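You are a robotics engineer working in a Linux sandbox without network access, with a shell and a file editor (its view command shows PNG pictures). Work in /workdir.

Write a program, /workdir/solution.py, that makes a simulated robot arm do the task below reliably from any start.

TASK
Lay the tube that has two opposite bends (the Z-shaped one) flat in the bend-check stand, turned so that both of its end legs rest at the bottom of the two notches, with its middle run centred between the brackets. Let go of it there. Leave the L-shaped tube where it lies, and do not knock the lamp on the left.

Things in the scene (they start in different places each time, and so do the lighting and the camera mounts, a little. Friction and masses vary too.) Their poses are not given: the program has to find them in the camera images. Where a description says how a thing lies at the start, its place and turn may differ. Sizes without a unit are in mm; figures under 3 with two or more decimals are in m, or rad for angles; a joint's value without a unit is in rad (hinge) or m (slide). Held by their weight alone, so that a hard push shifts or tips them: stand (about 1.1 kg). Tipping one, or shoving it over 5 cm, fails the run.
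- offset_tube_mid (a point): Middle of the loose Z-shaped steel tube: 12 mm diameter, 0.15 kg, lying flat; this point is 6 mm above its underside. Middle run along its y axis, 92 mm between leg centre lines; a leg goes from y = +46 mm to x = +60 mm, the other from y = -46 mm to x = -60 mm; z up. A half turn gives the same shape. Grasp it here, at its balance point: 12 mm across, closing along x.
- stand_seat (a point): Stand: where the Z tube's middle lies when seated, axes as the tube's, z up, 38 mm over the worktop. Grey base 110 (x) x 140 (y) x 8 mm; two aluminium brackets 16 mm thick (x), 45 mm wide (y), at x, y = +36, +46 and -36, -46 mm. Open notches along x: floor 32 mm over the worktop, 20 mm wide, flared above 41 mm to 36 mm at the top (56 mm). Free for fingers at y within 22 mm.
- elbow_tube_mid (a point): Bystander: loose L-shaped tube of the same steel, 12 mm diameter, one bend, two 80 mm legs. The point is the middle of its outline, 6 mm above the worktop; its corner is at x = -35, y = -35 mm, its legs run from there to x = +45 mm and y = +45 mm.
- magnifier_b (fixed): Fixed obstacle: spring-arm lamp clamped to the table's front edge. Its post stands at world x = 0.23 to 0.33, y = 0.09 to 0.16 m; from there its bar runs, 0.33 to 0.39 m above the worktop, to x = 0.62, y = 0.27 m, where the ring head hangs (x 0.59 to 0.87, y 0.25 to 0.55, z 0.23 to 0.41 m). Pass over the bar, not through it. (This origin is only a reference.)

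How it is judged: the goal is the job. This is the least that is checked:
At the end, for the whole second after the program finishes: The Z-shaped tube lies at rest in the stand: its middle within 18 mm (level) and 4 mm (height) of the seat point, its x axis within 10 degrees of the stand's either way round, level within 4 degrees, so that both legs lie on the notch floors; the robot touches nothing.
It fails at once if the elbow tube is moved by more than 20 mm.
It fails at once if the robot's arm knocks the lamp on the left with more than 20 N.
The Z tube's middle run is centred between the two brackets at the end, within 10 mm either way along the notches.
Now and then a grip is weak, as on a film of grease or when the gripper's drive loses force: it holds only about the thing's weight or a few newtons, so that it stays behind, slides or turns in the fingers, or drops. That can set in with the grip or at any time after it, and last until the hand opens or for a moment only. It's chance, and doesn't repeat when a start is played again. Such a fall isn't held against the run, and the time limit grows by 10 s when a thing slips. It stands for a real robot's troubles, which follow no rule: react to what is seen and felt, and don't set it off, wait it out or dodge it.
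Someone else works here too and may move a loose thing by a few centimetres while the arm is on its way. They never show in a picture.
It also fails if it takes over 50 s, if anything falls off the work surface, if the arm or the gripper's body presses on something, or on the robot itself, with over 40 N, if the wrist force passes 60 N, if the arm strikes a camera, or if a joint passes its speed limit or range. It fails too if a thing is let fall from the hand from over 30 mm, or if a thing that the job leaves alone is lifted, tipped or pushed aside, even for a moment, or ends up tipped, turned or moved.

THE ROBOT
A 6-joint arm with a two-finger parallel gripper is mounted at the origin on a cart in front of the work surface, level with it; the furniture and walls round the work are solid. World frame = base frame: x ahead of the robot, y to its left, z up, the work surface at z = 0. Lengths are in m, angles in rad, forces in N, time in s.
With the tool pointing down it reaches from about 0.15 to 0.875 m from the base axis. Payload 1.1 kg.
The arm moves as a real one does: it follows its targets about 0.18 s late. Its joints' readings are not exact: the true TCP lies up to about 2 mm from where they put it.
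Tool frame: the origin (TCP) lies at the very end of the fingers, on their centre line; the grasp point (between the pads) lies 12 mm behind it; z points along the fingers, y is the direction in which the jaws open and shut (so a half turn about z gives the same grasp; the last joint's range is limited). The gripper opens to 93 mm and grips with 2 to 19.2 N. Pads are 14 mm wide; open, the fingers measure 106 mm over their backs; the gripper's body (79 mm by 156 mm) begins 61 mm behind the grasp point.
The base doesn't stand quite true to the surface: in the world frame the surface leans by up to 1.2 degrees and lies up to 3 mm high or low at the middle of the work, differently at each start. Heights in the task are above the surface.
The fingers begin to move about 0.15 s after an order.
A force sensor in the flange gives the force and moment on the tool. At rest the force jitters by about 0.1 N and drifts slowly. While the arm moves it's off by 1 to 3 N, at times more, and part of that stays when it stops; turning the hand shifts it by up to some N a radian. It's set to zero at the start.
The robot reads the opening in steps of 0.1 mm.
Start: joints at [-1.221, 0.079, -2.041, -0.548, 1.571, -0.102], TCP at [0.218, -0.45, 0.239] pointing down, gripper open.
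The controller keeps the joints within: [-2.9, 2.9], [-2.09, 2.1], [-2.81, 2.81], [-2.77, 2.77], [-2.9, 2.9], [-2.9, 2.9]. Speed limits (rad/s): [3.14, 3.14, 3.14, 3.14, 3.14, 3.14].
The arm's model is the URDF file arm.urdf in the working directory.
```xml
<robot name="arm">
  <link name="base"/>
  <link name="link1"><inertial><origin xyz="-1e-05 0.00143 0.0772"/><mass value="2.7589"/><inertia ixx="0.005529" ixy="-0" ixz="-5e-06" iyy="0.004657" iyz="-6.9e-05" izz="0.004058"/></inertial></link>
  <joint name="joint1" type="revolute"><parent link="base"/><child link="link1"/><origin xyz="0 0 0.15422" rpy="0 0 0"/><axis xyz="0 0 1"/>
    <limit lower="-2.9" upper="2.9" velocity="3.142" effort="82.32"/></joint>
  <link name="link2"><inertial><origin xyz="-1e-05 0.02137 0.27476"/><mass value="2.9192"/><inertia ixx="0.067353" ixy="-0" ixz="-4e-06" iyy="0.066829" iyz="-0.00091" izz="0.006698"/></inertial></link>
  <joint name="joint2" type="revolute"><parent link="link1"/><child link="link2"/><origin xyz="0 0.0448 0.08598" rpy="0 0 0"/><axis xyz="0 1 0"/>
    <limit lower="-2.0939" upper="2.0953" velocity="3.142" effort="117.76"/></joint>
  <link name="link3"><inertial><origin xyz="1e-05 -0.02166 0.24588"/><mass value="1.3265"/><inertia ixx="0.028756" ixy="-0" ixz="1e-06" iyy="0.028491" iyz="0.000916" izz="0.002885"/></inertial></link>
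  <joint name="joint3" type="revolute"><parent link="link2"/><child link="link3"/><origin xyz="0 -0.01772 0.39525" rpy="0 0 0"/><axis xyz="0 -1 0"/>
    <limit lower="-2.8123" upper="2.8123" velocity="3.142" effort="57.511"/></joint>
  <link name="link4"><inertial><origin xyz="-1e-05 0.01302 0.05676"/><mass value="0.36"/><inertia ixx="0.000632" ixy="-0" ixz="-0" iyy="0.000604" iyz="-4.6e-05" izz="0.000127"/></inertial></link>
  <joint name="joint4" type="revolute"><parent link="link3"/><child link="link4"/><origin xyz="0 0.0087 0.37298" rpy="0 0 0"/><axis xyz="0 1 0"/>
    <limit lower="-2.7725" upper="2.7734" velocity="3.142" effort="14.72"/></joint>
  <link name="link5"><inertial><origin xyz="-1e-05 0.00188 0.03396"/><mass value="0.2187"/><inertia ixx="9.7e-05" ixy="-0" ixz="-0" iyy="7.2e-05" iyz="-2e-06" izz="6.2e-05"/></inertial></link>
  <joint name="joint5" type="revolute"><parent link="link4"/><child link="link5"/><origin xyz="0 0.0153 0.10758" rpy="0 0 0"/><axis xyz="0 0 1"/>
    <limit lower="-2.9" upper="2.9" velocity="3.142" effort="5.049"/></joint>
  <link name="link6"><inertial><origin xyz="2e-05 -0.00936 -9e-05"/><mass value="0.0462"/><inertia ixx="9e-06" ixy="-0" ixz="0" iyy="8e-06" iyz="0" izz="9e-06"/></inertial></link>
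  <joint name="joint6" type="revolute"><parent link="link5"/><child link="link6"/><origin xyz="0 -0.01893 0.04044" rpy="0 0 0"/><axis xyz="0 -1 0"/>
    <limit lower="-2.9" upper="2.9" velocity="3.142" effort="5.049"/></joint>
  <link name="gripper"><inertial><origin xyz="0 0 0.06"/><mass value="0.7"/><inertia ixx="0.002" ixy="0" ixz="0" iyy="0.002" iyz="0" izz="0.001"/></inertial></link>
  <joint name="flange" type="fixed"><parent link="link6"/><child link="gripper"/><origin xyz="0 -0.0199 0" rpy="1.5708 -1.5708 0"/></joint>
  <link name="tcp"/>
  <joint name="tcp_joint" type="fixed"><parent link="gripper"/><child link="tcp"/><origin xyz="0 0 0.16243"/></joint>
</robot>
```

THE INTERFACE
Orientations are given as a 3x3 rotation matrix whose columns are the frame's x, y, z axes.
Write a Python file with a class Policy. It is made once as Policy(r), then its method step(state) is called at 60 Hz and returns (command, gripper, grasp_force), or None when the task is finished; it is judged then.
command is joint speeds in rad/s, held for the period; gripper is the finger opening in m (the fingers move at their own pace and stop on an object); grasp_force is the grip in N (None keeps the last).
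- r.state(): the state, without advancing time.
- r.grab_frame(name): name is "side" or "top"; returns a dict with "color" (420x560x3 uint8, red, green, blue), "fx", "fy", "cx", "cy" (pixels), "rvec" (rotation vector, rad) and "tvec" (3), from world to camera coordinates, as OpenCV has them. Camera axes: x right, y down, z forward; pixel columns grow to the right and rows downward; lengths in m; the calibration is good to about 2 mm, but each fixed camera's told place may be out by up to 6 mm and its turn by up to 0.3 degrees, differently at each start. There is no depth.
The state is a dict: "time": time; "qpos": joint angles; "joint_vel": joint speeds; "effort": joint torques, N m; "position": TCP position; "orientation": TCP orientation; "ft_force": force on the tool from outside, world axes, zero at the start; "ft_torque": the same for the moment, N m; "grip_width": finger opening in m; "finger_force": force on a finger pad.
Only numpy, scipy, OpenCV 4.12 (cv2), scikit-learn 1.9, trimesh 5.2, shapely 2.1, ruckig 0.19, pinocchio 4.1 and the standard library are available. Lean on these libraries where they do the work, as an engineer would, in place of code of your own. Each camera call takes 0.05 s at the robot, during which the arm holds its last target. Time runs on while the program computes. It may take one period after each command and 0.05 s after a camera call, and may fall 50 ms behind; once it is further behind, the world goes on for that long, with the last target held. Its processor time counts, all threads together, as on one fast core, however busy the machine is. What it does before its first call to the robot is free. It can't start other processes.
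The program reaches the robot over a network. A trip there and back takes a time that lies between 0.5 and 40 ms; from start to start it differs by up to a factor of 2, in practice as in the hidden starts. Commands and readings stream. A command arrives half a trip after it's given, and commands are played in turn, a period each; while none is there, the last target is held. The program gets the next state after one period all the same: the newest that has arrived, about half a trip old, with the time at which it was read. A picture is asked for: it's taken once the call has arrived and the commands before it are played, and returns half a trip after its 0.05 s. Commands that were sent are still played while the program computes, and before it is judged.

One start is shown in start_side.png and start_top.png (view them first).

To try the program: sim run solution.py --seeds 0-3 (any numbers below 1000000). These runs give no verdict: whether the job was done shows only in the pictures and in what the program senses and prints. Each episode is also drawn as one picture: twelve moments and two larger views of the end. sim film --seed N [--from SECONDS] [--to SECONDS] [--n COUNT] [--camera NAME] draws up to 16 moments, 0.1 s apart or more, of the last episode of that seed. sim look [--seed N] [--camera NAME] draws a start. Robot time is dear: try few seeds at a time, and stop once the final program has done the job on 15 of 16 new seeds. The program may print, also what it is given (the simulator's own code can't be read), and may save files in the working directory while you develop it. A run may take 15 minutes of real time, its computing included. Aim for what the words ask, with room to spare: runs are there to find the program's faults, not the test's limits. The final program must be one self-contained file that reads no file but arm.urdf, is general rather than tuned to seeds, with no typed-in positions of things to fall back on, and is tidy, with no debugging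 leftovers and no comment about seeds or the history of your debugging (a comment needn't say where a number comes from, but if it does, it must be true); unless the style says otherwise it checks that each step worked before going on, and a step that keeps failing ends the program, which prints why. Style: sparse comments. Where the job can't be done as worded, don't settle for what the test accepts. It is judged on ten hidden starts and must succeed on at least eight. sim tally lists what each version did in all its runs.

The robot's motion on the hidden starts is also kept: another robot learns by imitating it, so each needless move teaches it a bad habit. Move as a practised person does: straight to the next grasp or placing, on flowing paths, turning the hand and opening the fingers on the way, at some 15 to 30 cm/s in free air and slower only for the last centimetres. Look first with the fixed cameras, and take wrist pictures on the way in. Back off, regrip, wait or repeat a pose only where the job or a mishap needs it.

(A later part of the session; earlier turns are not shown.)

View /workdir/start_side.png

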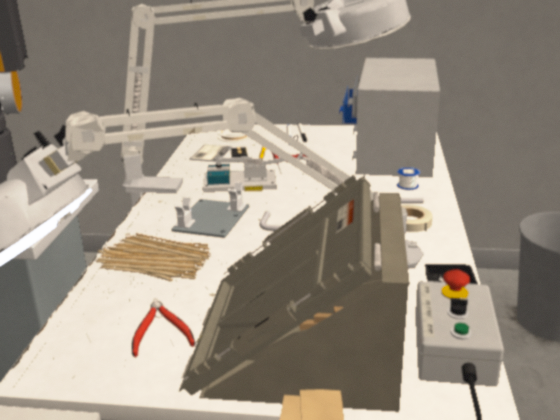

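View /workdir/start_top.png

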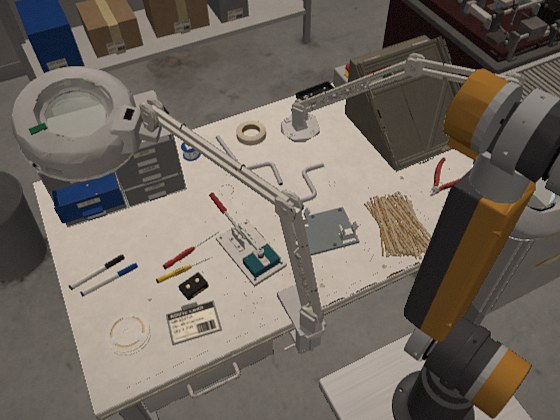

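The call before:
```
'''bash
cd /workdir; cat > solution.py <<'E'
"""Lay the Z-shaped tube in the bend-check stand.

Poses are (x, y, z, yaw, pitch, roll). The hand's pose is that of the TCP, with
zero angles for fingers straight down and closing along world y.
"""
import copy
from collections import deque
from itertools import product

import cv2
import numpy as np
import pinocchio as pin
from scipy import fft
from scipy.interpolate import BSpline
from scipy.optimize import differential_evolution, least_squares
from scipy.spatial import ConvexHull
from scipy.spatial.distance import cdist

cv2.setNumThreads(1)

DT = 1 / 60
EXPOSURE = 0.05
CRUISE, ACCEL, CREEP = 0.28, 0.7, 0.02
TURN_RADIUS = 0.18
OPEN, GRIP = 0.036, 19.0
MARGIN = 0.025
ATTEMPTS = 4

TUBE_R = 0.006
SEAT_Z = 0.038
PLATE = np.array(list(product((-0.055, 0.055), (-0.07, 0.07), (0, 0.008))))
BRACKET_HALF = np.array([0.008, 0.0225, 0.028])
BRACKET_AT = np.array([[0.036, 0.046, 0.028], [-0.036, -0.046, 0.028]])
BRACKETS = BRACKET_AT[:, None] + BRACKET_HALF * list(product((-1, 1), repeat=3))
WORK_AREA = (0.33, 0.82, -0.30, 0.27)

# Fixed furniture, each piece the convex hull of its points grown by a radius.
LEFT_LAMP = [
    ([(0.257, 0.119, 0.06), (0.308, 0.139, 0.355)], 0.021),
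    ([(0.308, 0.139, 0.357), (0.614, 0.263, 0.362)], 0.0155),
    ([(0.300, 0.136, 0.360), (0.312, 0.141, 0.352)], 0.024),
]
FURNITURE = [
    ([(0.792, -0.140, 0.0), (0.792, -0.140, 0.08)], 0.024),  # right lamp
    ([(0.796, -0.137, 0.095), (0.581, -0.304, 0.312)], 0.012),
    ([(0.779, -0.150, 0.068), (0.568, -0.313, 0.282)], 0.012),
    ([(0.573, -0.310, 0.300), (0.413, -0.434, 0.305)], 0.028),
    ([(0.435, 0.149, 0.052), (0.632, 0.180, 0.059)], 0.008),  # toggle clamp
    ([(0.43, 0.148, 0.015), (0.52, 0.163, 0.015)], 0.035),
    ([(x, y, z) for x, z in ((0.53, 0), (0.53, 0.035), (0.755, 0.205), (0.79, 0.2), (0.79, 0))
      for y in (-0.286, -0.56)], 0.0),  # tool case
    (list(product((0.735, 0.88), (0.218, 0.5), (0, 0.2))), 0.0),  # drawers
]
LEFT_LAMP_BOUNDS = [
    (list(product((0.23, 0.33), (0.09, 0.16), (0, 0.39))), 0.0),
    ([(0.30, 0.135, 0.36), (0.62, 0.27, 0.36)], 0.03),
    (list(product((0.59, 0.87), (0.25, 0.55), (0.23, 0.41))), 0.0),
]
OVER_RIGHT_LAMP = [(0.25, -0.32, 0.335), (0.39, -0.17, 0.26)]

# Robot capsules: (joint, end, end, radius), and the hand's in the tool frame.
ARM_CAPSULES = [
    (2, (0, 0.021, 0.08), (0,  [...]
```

View /workdir/pics/o0.png

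View /workdir/pics/o1.png

```text
init 5.876012325286865
0 [0.659  0.0755 0.006  1.2904] [ 0.558  -0.009   0.      2.8623] lean 0 yaw -0.3>-1.9 sight 0.120 gap -7 23 -2 -7 t 0.25 0.37 0.23
1 [0.6488 0.0139 0.006  1.0584] [ 0.504 -0.048  0.     0.   ] lean 34 yaw -0.5>-1.6 sight 0.110 gap -2 6 -2 -2 t 0.20 0.37 0.20
2 [0.6592 0.1849 0.006  0.1854] [ 0.531  -0.084   0.      2.8623] lean 18 yaw -1.4>-1.9 sight 0.154 gap -7 20 -3 -7 t 0.21 0.40 0.22
3 [0.702  0.0276 0.006  2.6008] [ 0.501  -0.033   0.      0.0698] lean 34 yaw -2.1>-1.5 sight 0.099 gap 8 6 8 8 t 0.26 0.40 0.20
4 [0.6578 0.0789 0.006  1.4359] [ 0.432  -0.009   0.      2.8623] lean 0 yaw -0.1>1.3 sight 0.101 gap -7 25 -2 -7 t 0.26 0.40 0.24
5 [ 0.6413 -0.1529  0.006   0.849 ] [ 0.447 -0.018  0.     3.002] lean 0 yaw -0.7>-1.7 sight 0.191 gap 18 25 23 12 t 0.30 0.03 0.04
6 [ 0.5802 -0.153   0.006   0.8963] [ 0.468  -0.018   0.      3.0718] lean 0 yaw -0.7>-1.6 sight 0.190 gap 25 25 23 14 t 0.25 0.01 0.02
7 [0.6493 0.1105 0.006  2.8921] [ 0.516 -0.036  0.     3.002] lean 0 yaw -1.8>-1.7 sight 0.167 gap -2 25 3 -2 t 0.25 0.41 0.19
8 [ 0.5696 -0.1351  0.006   1.3099] [ 0.432  -0.03    0.      0.2094] lean 0 yaw -0.3>-1.4 sight 0.193 gap 25 25 23 14 t 0.25 0.02 0.02
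9 [ 0.5894 -0.17    0.006   2.9191] [ 0.543  -0.024   0.      0.2793] lean 0 yaw -1.8>-1.3 sight 0.194 gap 25 25 22 16 t 0.24 0.04 0.02
10 [ 0.6825 -0.0074  0.006   2.5066] [ 0.441  -0.039   0.      2.9322] lean 26 yaw -2.2>-1.8 sight 0.193 gap 13 13 13 11 t 0.23 0.36 0.20
11 [ 0.6241 -0.1247  0.006   2.4946] [ 0.459  -0.045   0.      2.7925] lean 0 yaw -2.2>-1.9 sight 0.191 gap 22 25 22 16 t 0.23 0.14 0.06
12 [ 0.5624 -0.0784  0.006   3.1035] [ 0.432  -0.009   0.      0.2793] lean 10 yaw -1.6>-1.3 sight 0.123 gap 23 25 18 12 t 0.25 0.13 0.08
13 [0.6741 0.1326 0.006  1.623 ] [ 0.57  -0.096  0.     3.002] lean 0 yaw 0.1>1.4 sight 0.128 gap -7 13 -2 -7 t 0.23 0.42 0.25
14 [ 0.6098 -0.1764  0.006   2.0194] [ 0.468  -0.045   0.      0.2094] lean -10 yaw 0.4>1.8 sight 0.195 gap 25 25 12 9 t 0.25 0.34 0.04
15 [ 0.6543 -0.09    0.006   3.0213] [ 0.462  -0.018   0.      2.8623] lean 10 yaw -1.7>-1.9 sight 0.192 gap 23 25 19 13 t 0.25 0.25 0.09
16 [0.6128 0.0839 0.0059 0.2898] [ 0.468 -0.015  0.     3.002] lean 0 yaw -1.3>-1.7 sight 0.149 gap 3 25 8 3 t 0.24 0.35 0.17
17 [ 0.5503 -0.1044  0.006   0.7105] [ 0.429 -0.03   0.     0.   ] lean 10 yaw -0.9>-1.6 sight 0.156 gap 23 25 23 18 t 0.25 0.03 0.03
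18 [ 0.5866 -0.0949  0.006   1.9443] [ 0.423  -0.018   0.      2.8623] lean -10 yaw 0.4>1.3 sight 0.194 gap 23 25 18 13 t 0.21 0.21 0.09
19 [ 0.6345 -0.0184  0.006   0.4311] [0.444  0.024  0.     2.8623] lean 26 yaw -1.1>-1.9 sight 0.095 gap 13 13 13 13 t 0.25 0.36 0.20
20 [ 0.6757 -0.0518  0.006   1.3274] [ 0.45  -0.015  0.     0.   ] lean 26 yaw -0.2>-1.6 sight 0.137 gap 8 13 8 8 t 0.26 0.36 0.25
21 [ 0.6427 -0.0519  0.006   1.5967] [ 0.453  -0.009   0.      2.9322] lean -18 yaw 0.0>1.4 sight 0.178 gap 8 20 3 8 t 0.30 0.37 0.24
22 [ 0.6154 -0.1714  0.006   1.3556] [ 0.453  -0.009   0.      0.0698] lean 0 yaw -0.2>-1.5 sight 0.194 gap 23 25 19 13 t 0.22 0.09 0.02
23 [ 0.6963 -0.1104  0.006   0.3046] [ 0.564 -0.075  0.     0.   ] lean 0 yaw -1.3>-1.6 sight 0.194 gap 12 18 13 12 t 0.21 0.34 0.13
24 [0.7838 0.1202 0.006  1.9737] [ 0.51   -0.069   0.      0.1396] lean -34 yaw 0.4>1.7 sight 0.088 gap -37 6 -37 -37 t 0.23 0.43 0.26
25 [0.6173 0.0384 0.006  0.1365] [ 0.465 -0.033  0.     3.002] lean -10 yaw -1.4>-1.7 sight 0.082 gap 3 25 8 3 t 0.25 0.36 0.16
26 [ 0.689  -0.0202  0.006   1.9335] [ 0.498  -0.012   0.      0.1396] lean -26 yaw 0.4>1.7 sight 0.165 gap 8 13 8 8 t 0.24 0.39 0.23
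27 [ 0.8074 -0.1928  0.006   1.2356] [ 0.444  -0.021   0.      2.8623] lean 18 yaw -0.3>-1.9 sight 0.050 gap -9 20 -15 -27 t 0.23 0.37 0.32
28 [0.6909 0.1559 0.006  2.8043] [0.456  0.018  0.     2.8623] lean 0 yaw -1.9>-1.9 sight 0.164 gap -12 25 -7 -12 t 0.29 0.41 0.20
29 [ 0.6038 -0.1036  0.006   0.2971] [ 0.495 -0.006  0.     0.   ] lean 10 yaw -1.3>-1.6 sight 0.192 gap 25 25 18 16 t 0.23 0.06 0.03
30 [ 0.651  -0.2006  0.006   1.7184] [ 0.417  -0.012   0.      0.2094] lean -10 yaw 0.1>1.8 sight 0.193 gap 1 25 -13 1 t 0.22 0.31 0.27
31 [0.6978 0.0499 0.006  0.4769] [ 0.489 -0.033  0.     0.   ] lean 34 yaw -1.1>-1.6 sight 0.132 gap -2 6 -2 -2 t 0.25 0.37 0.18
```

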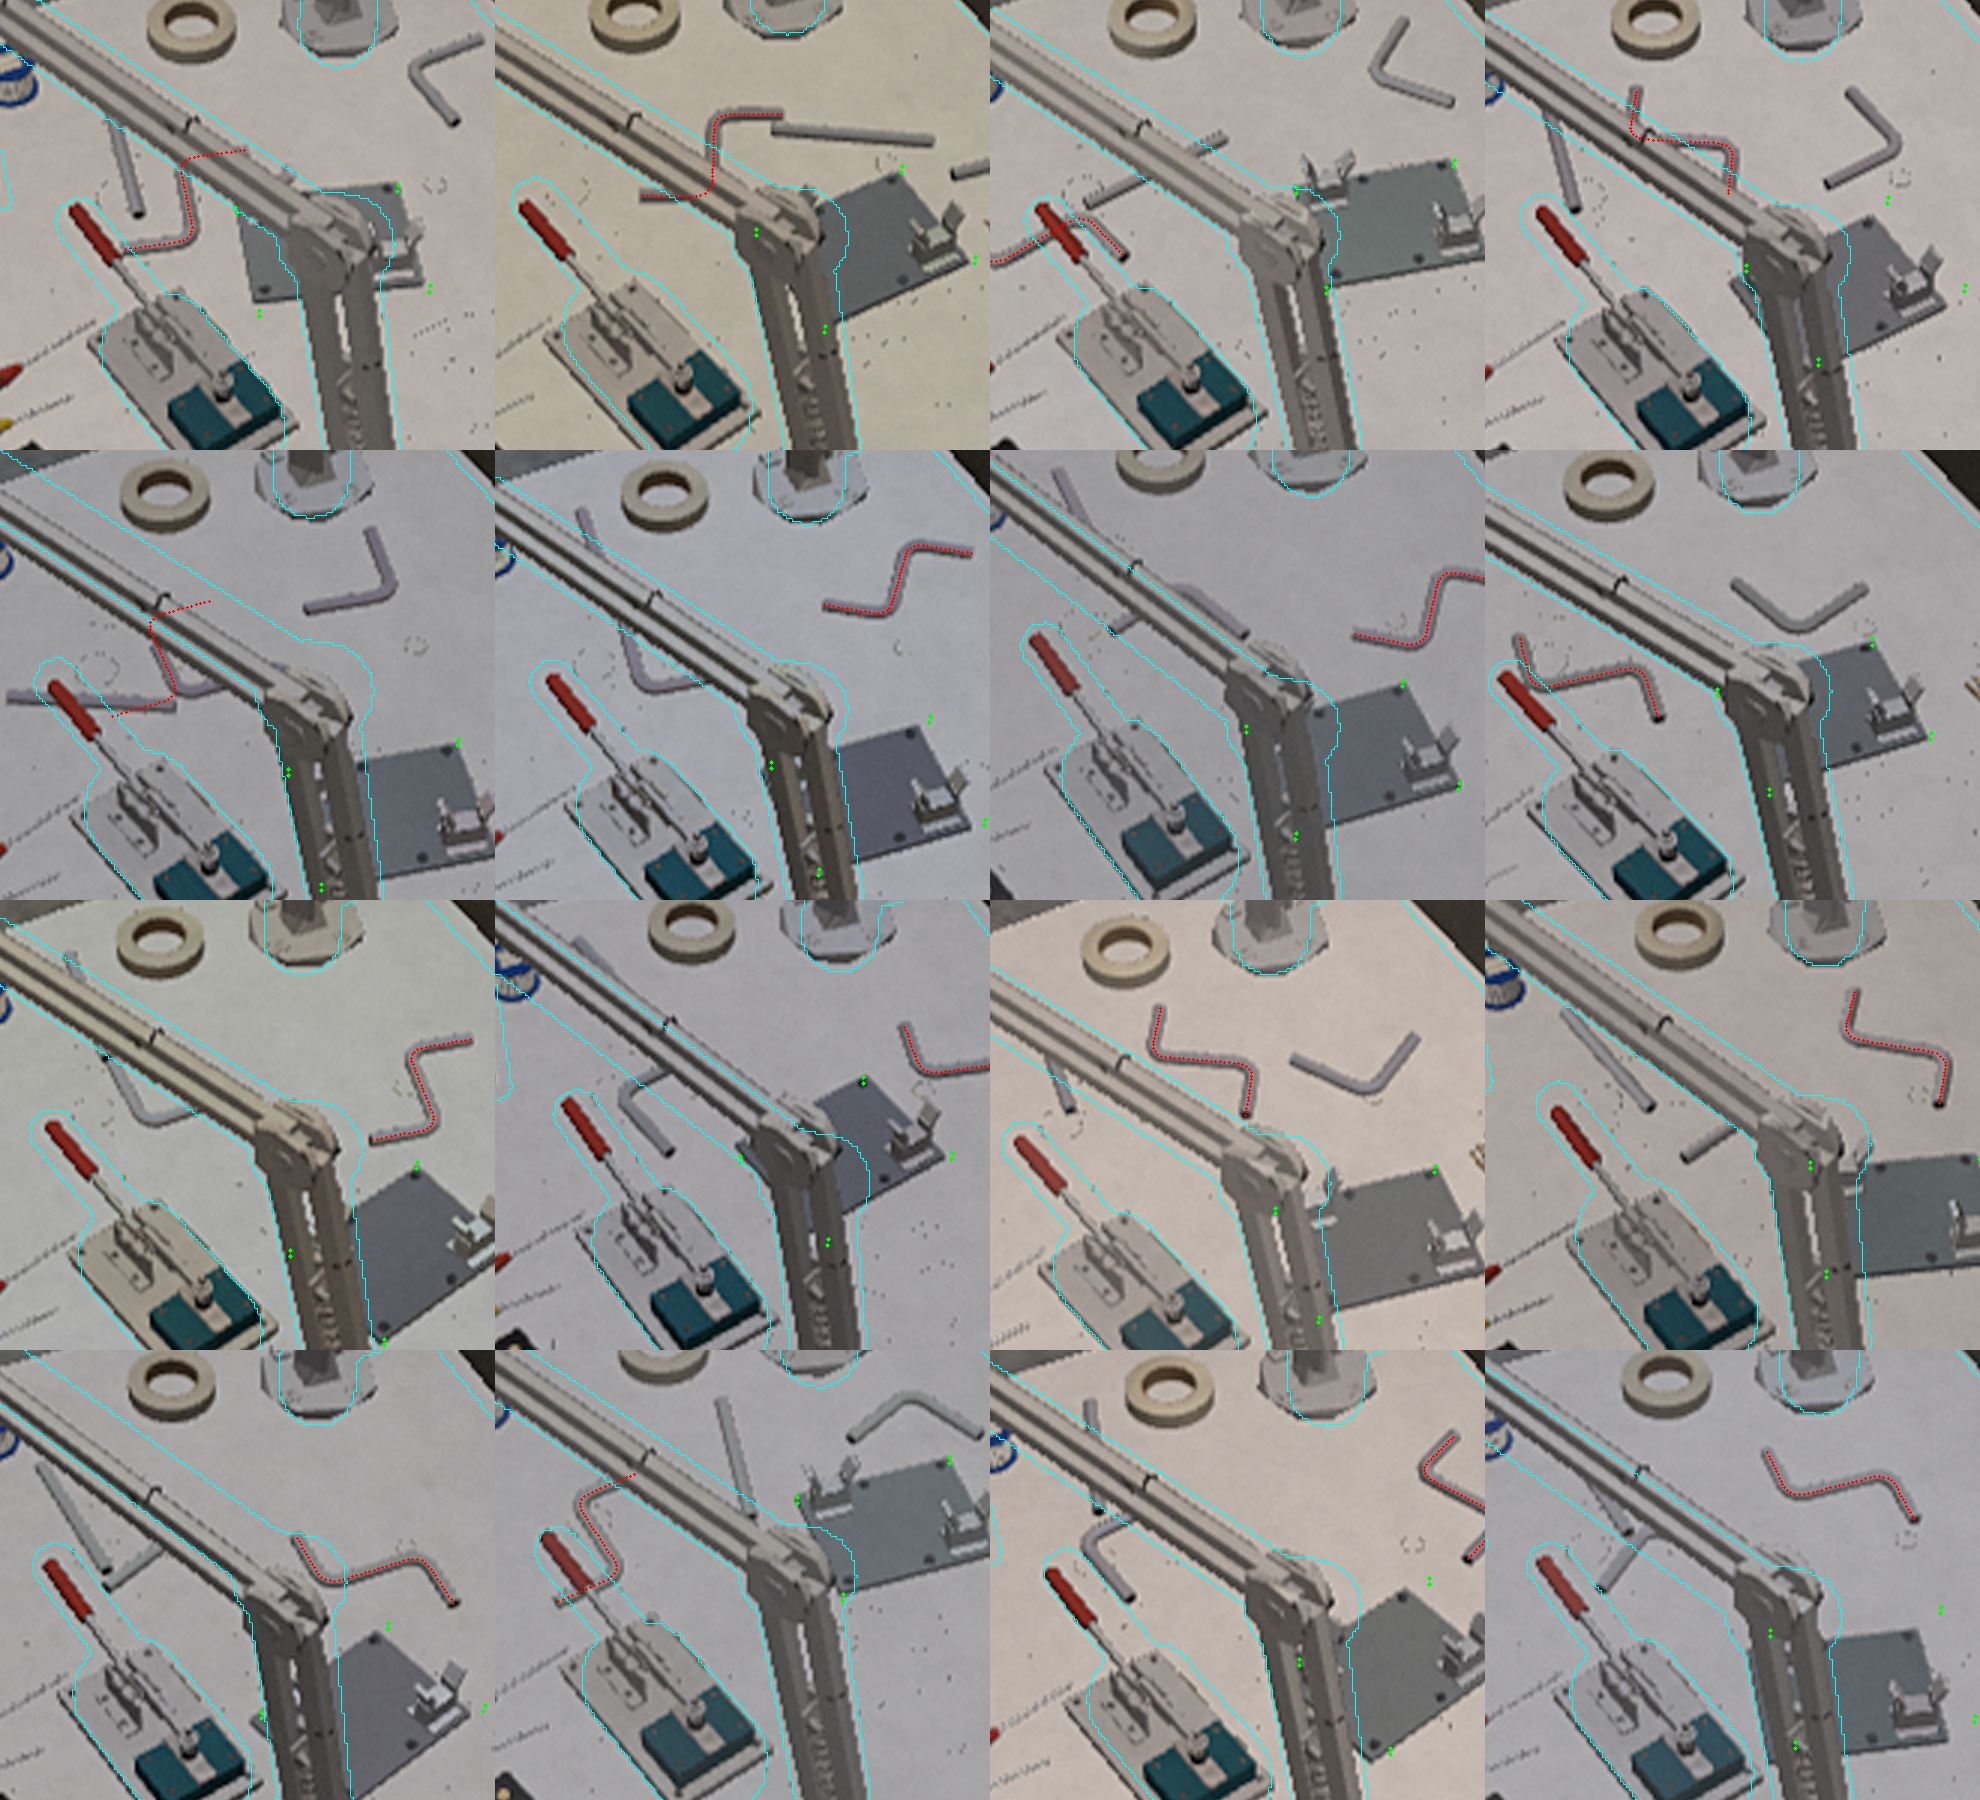

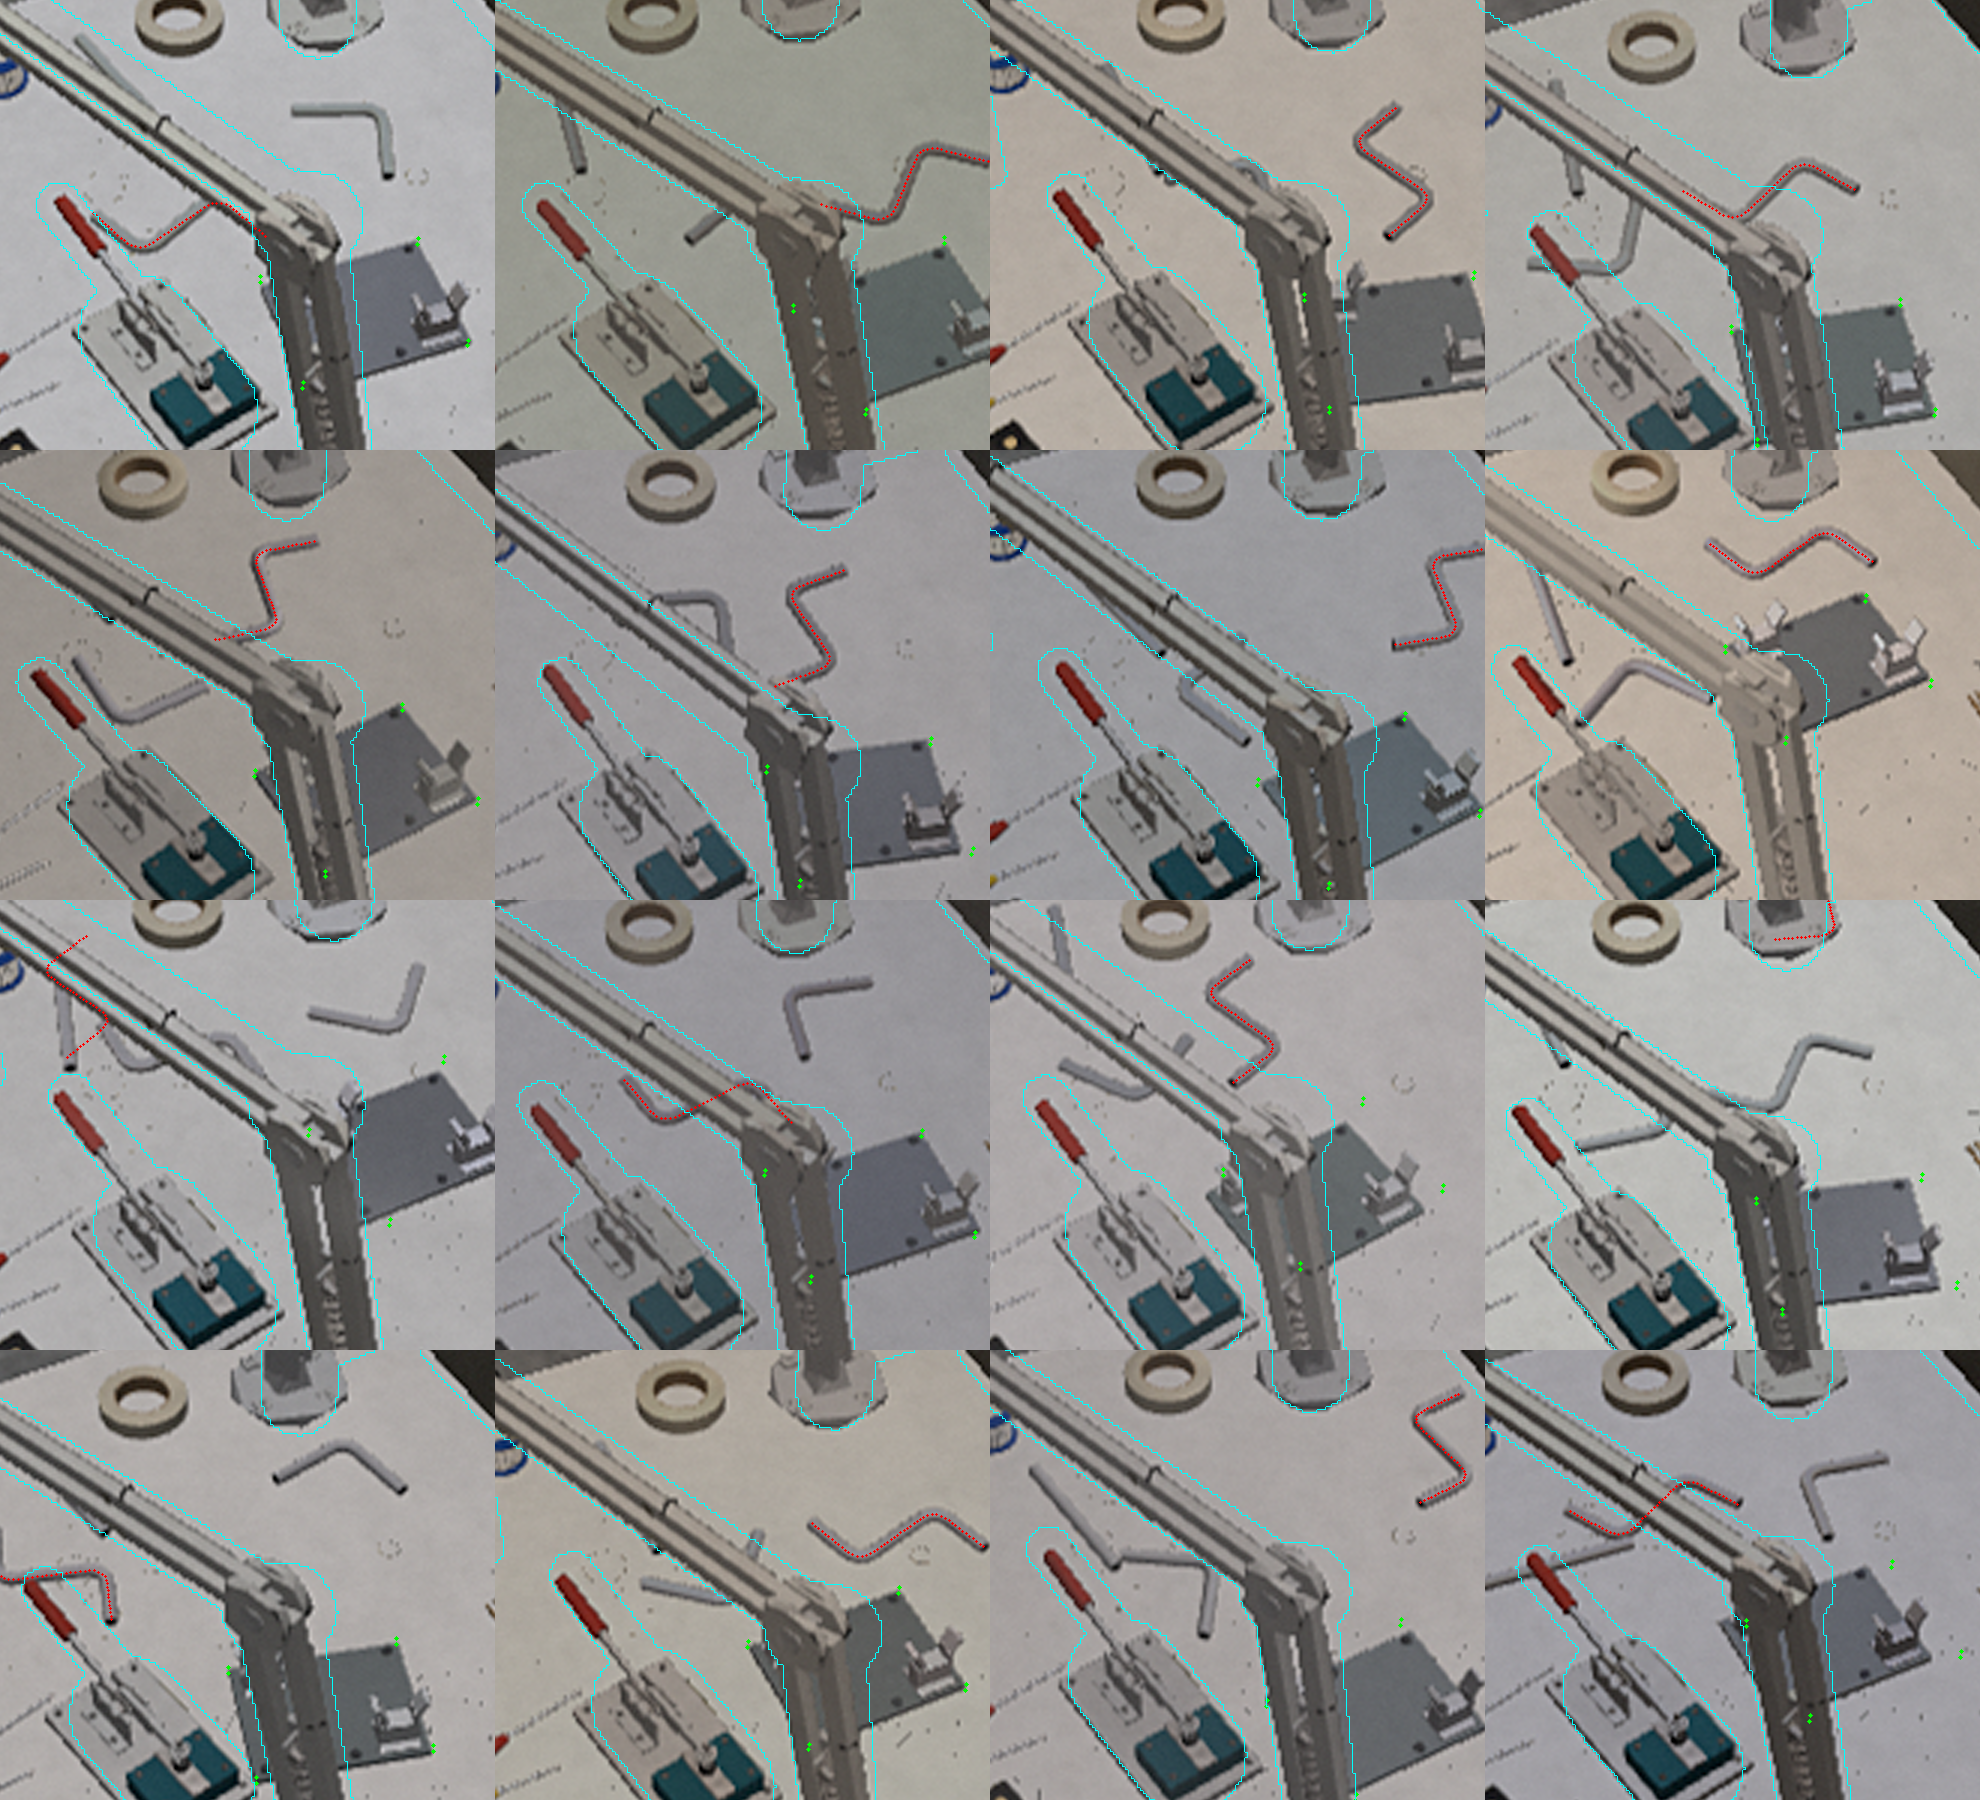

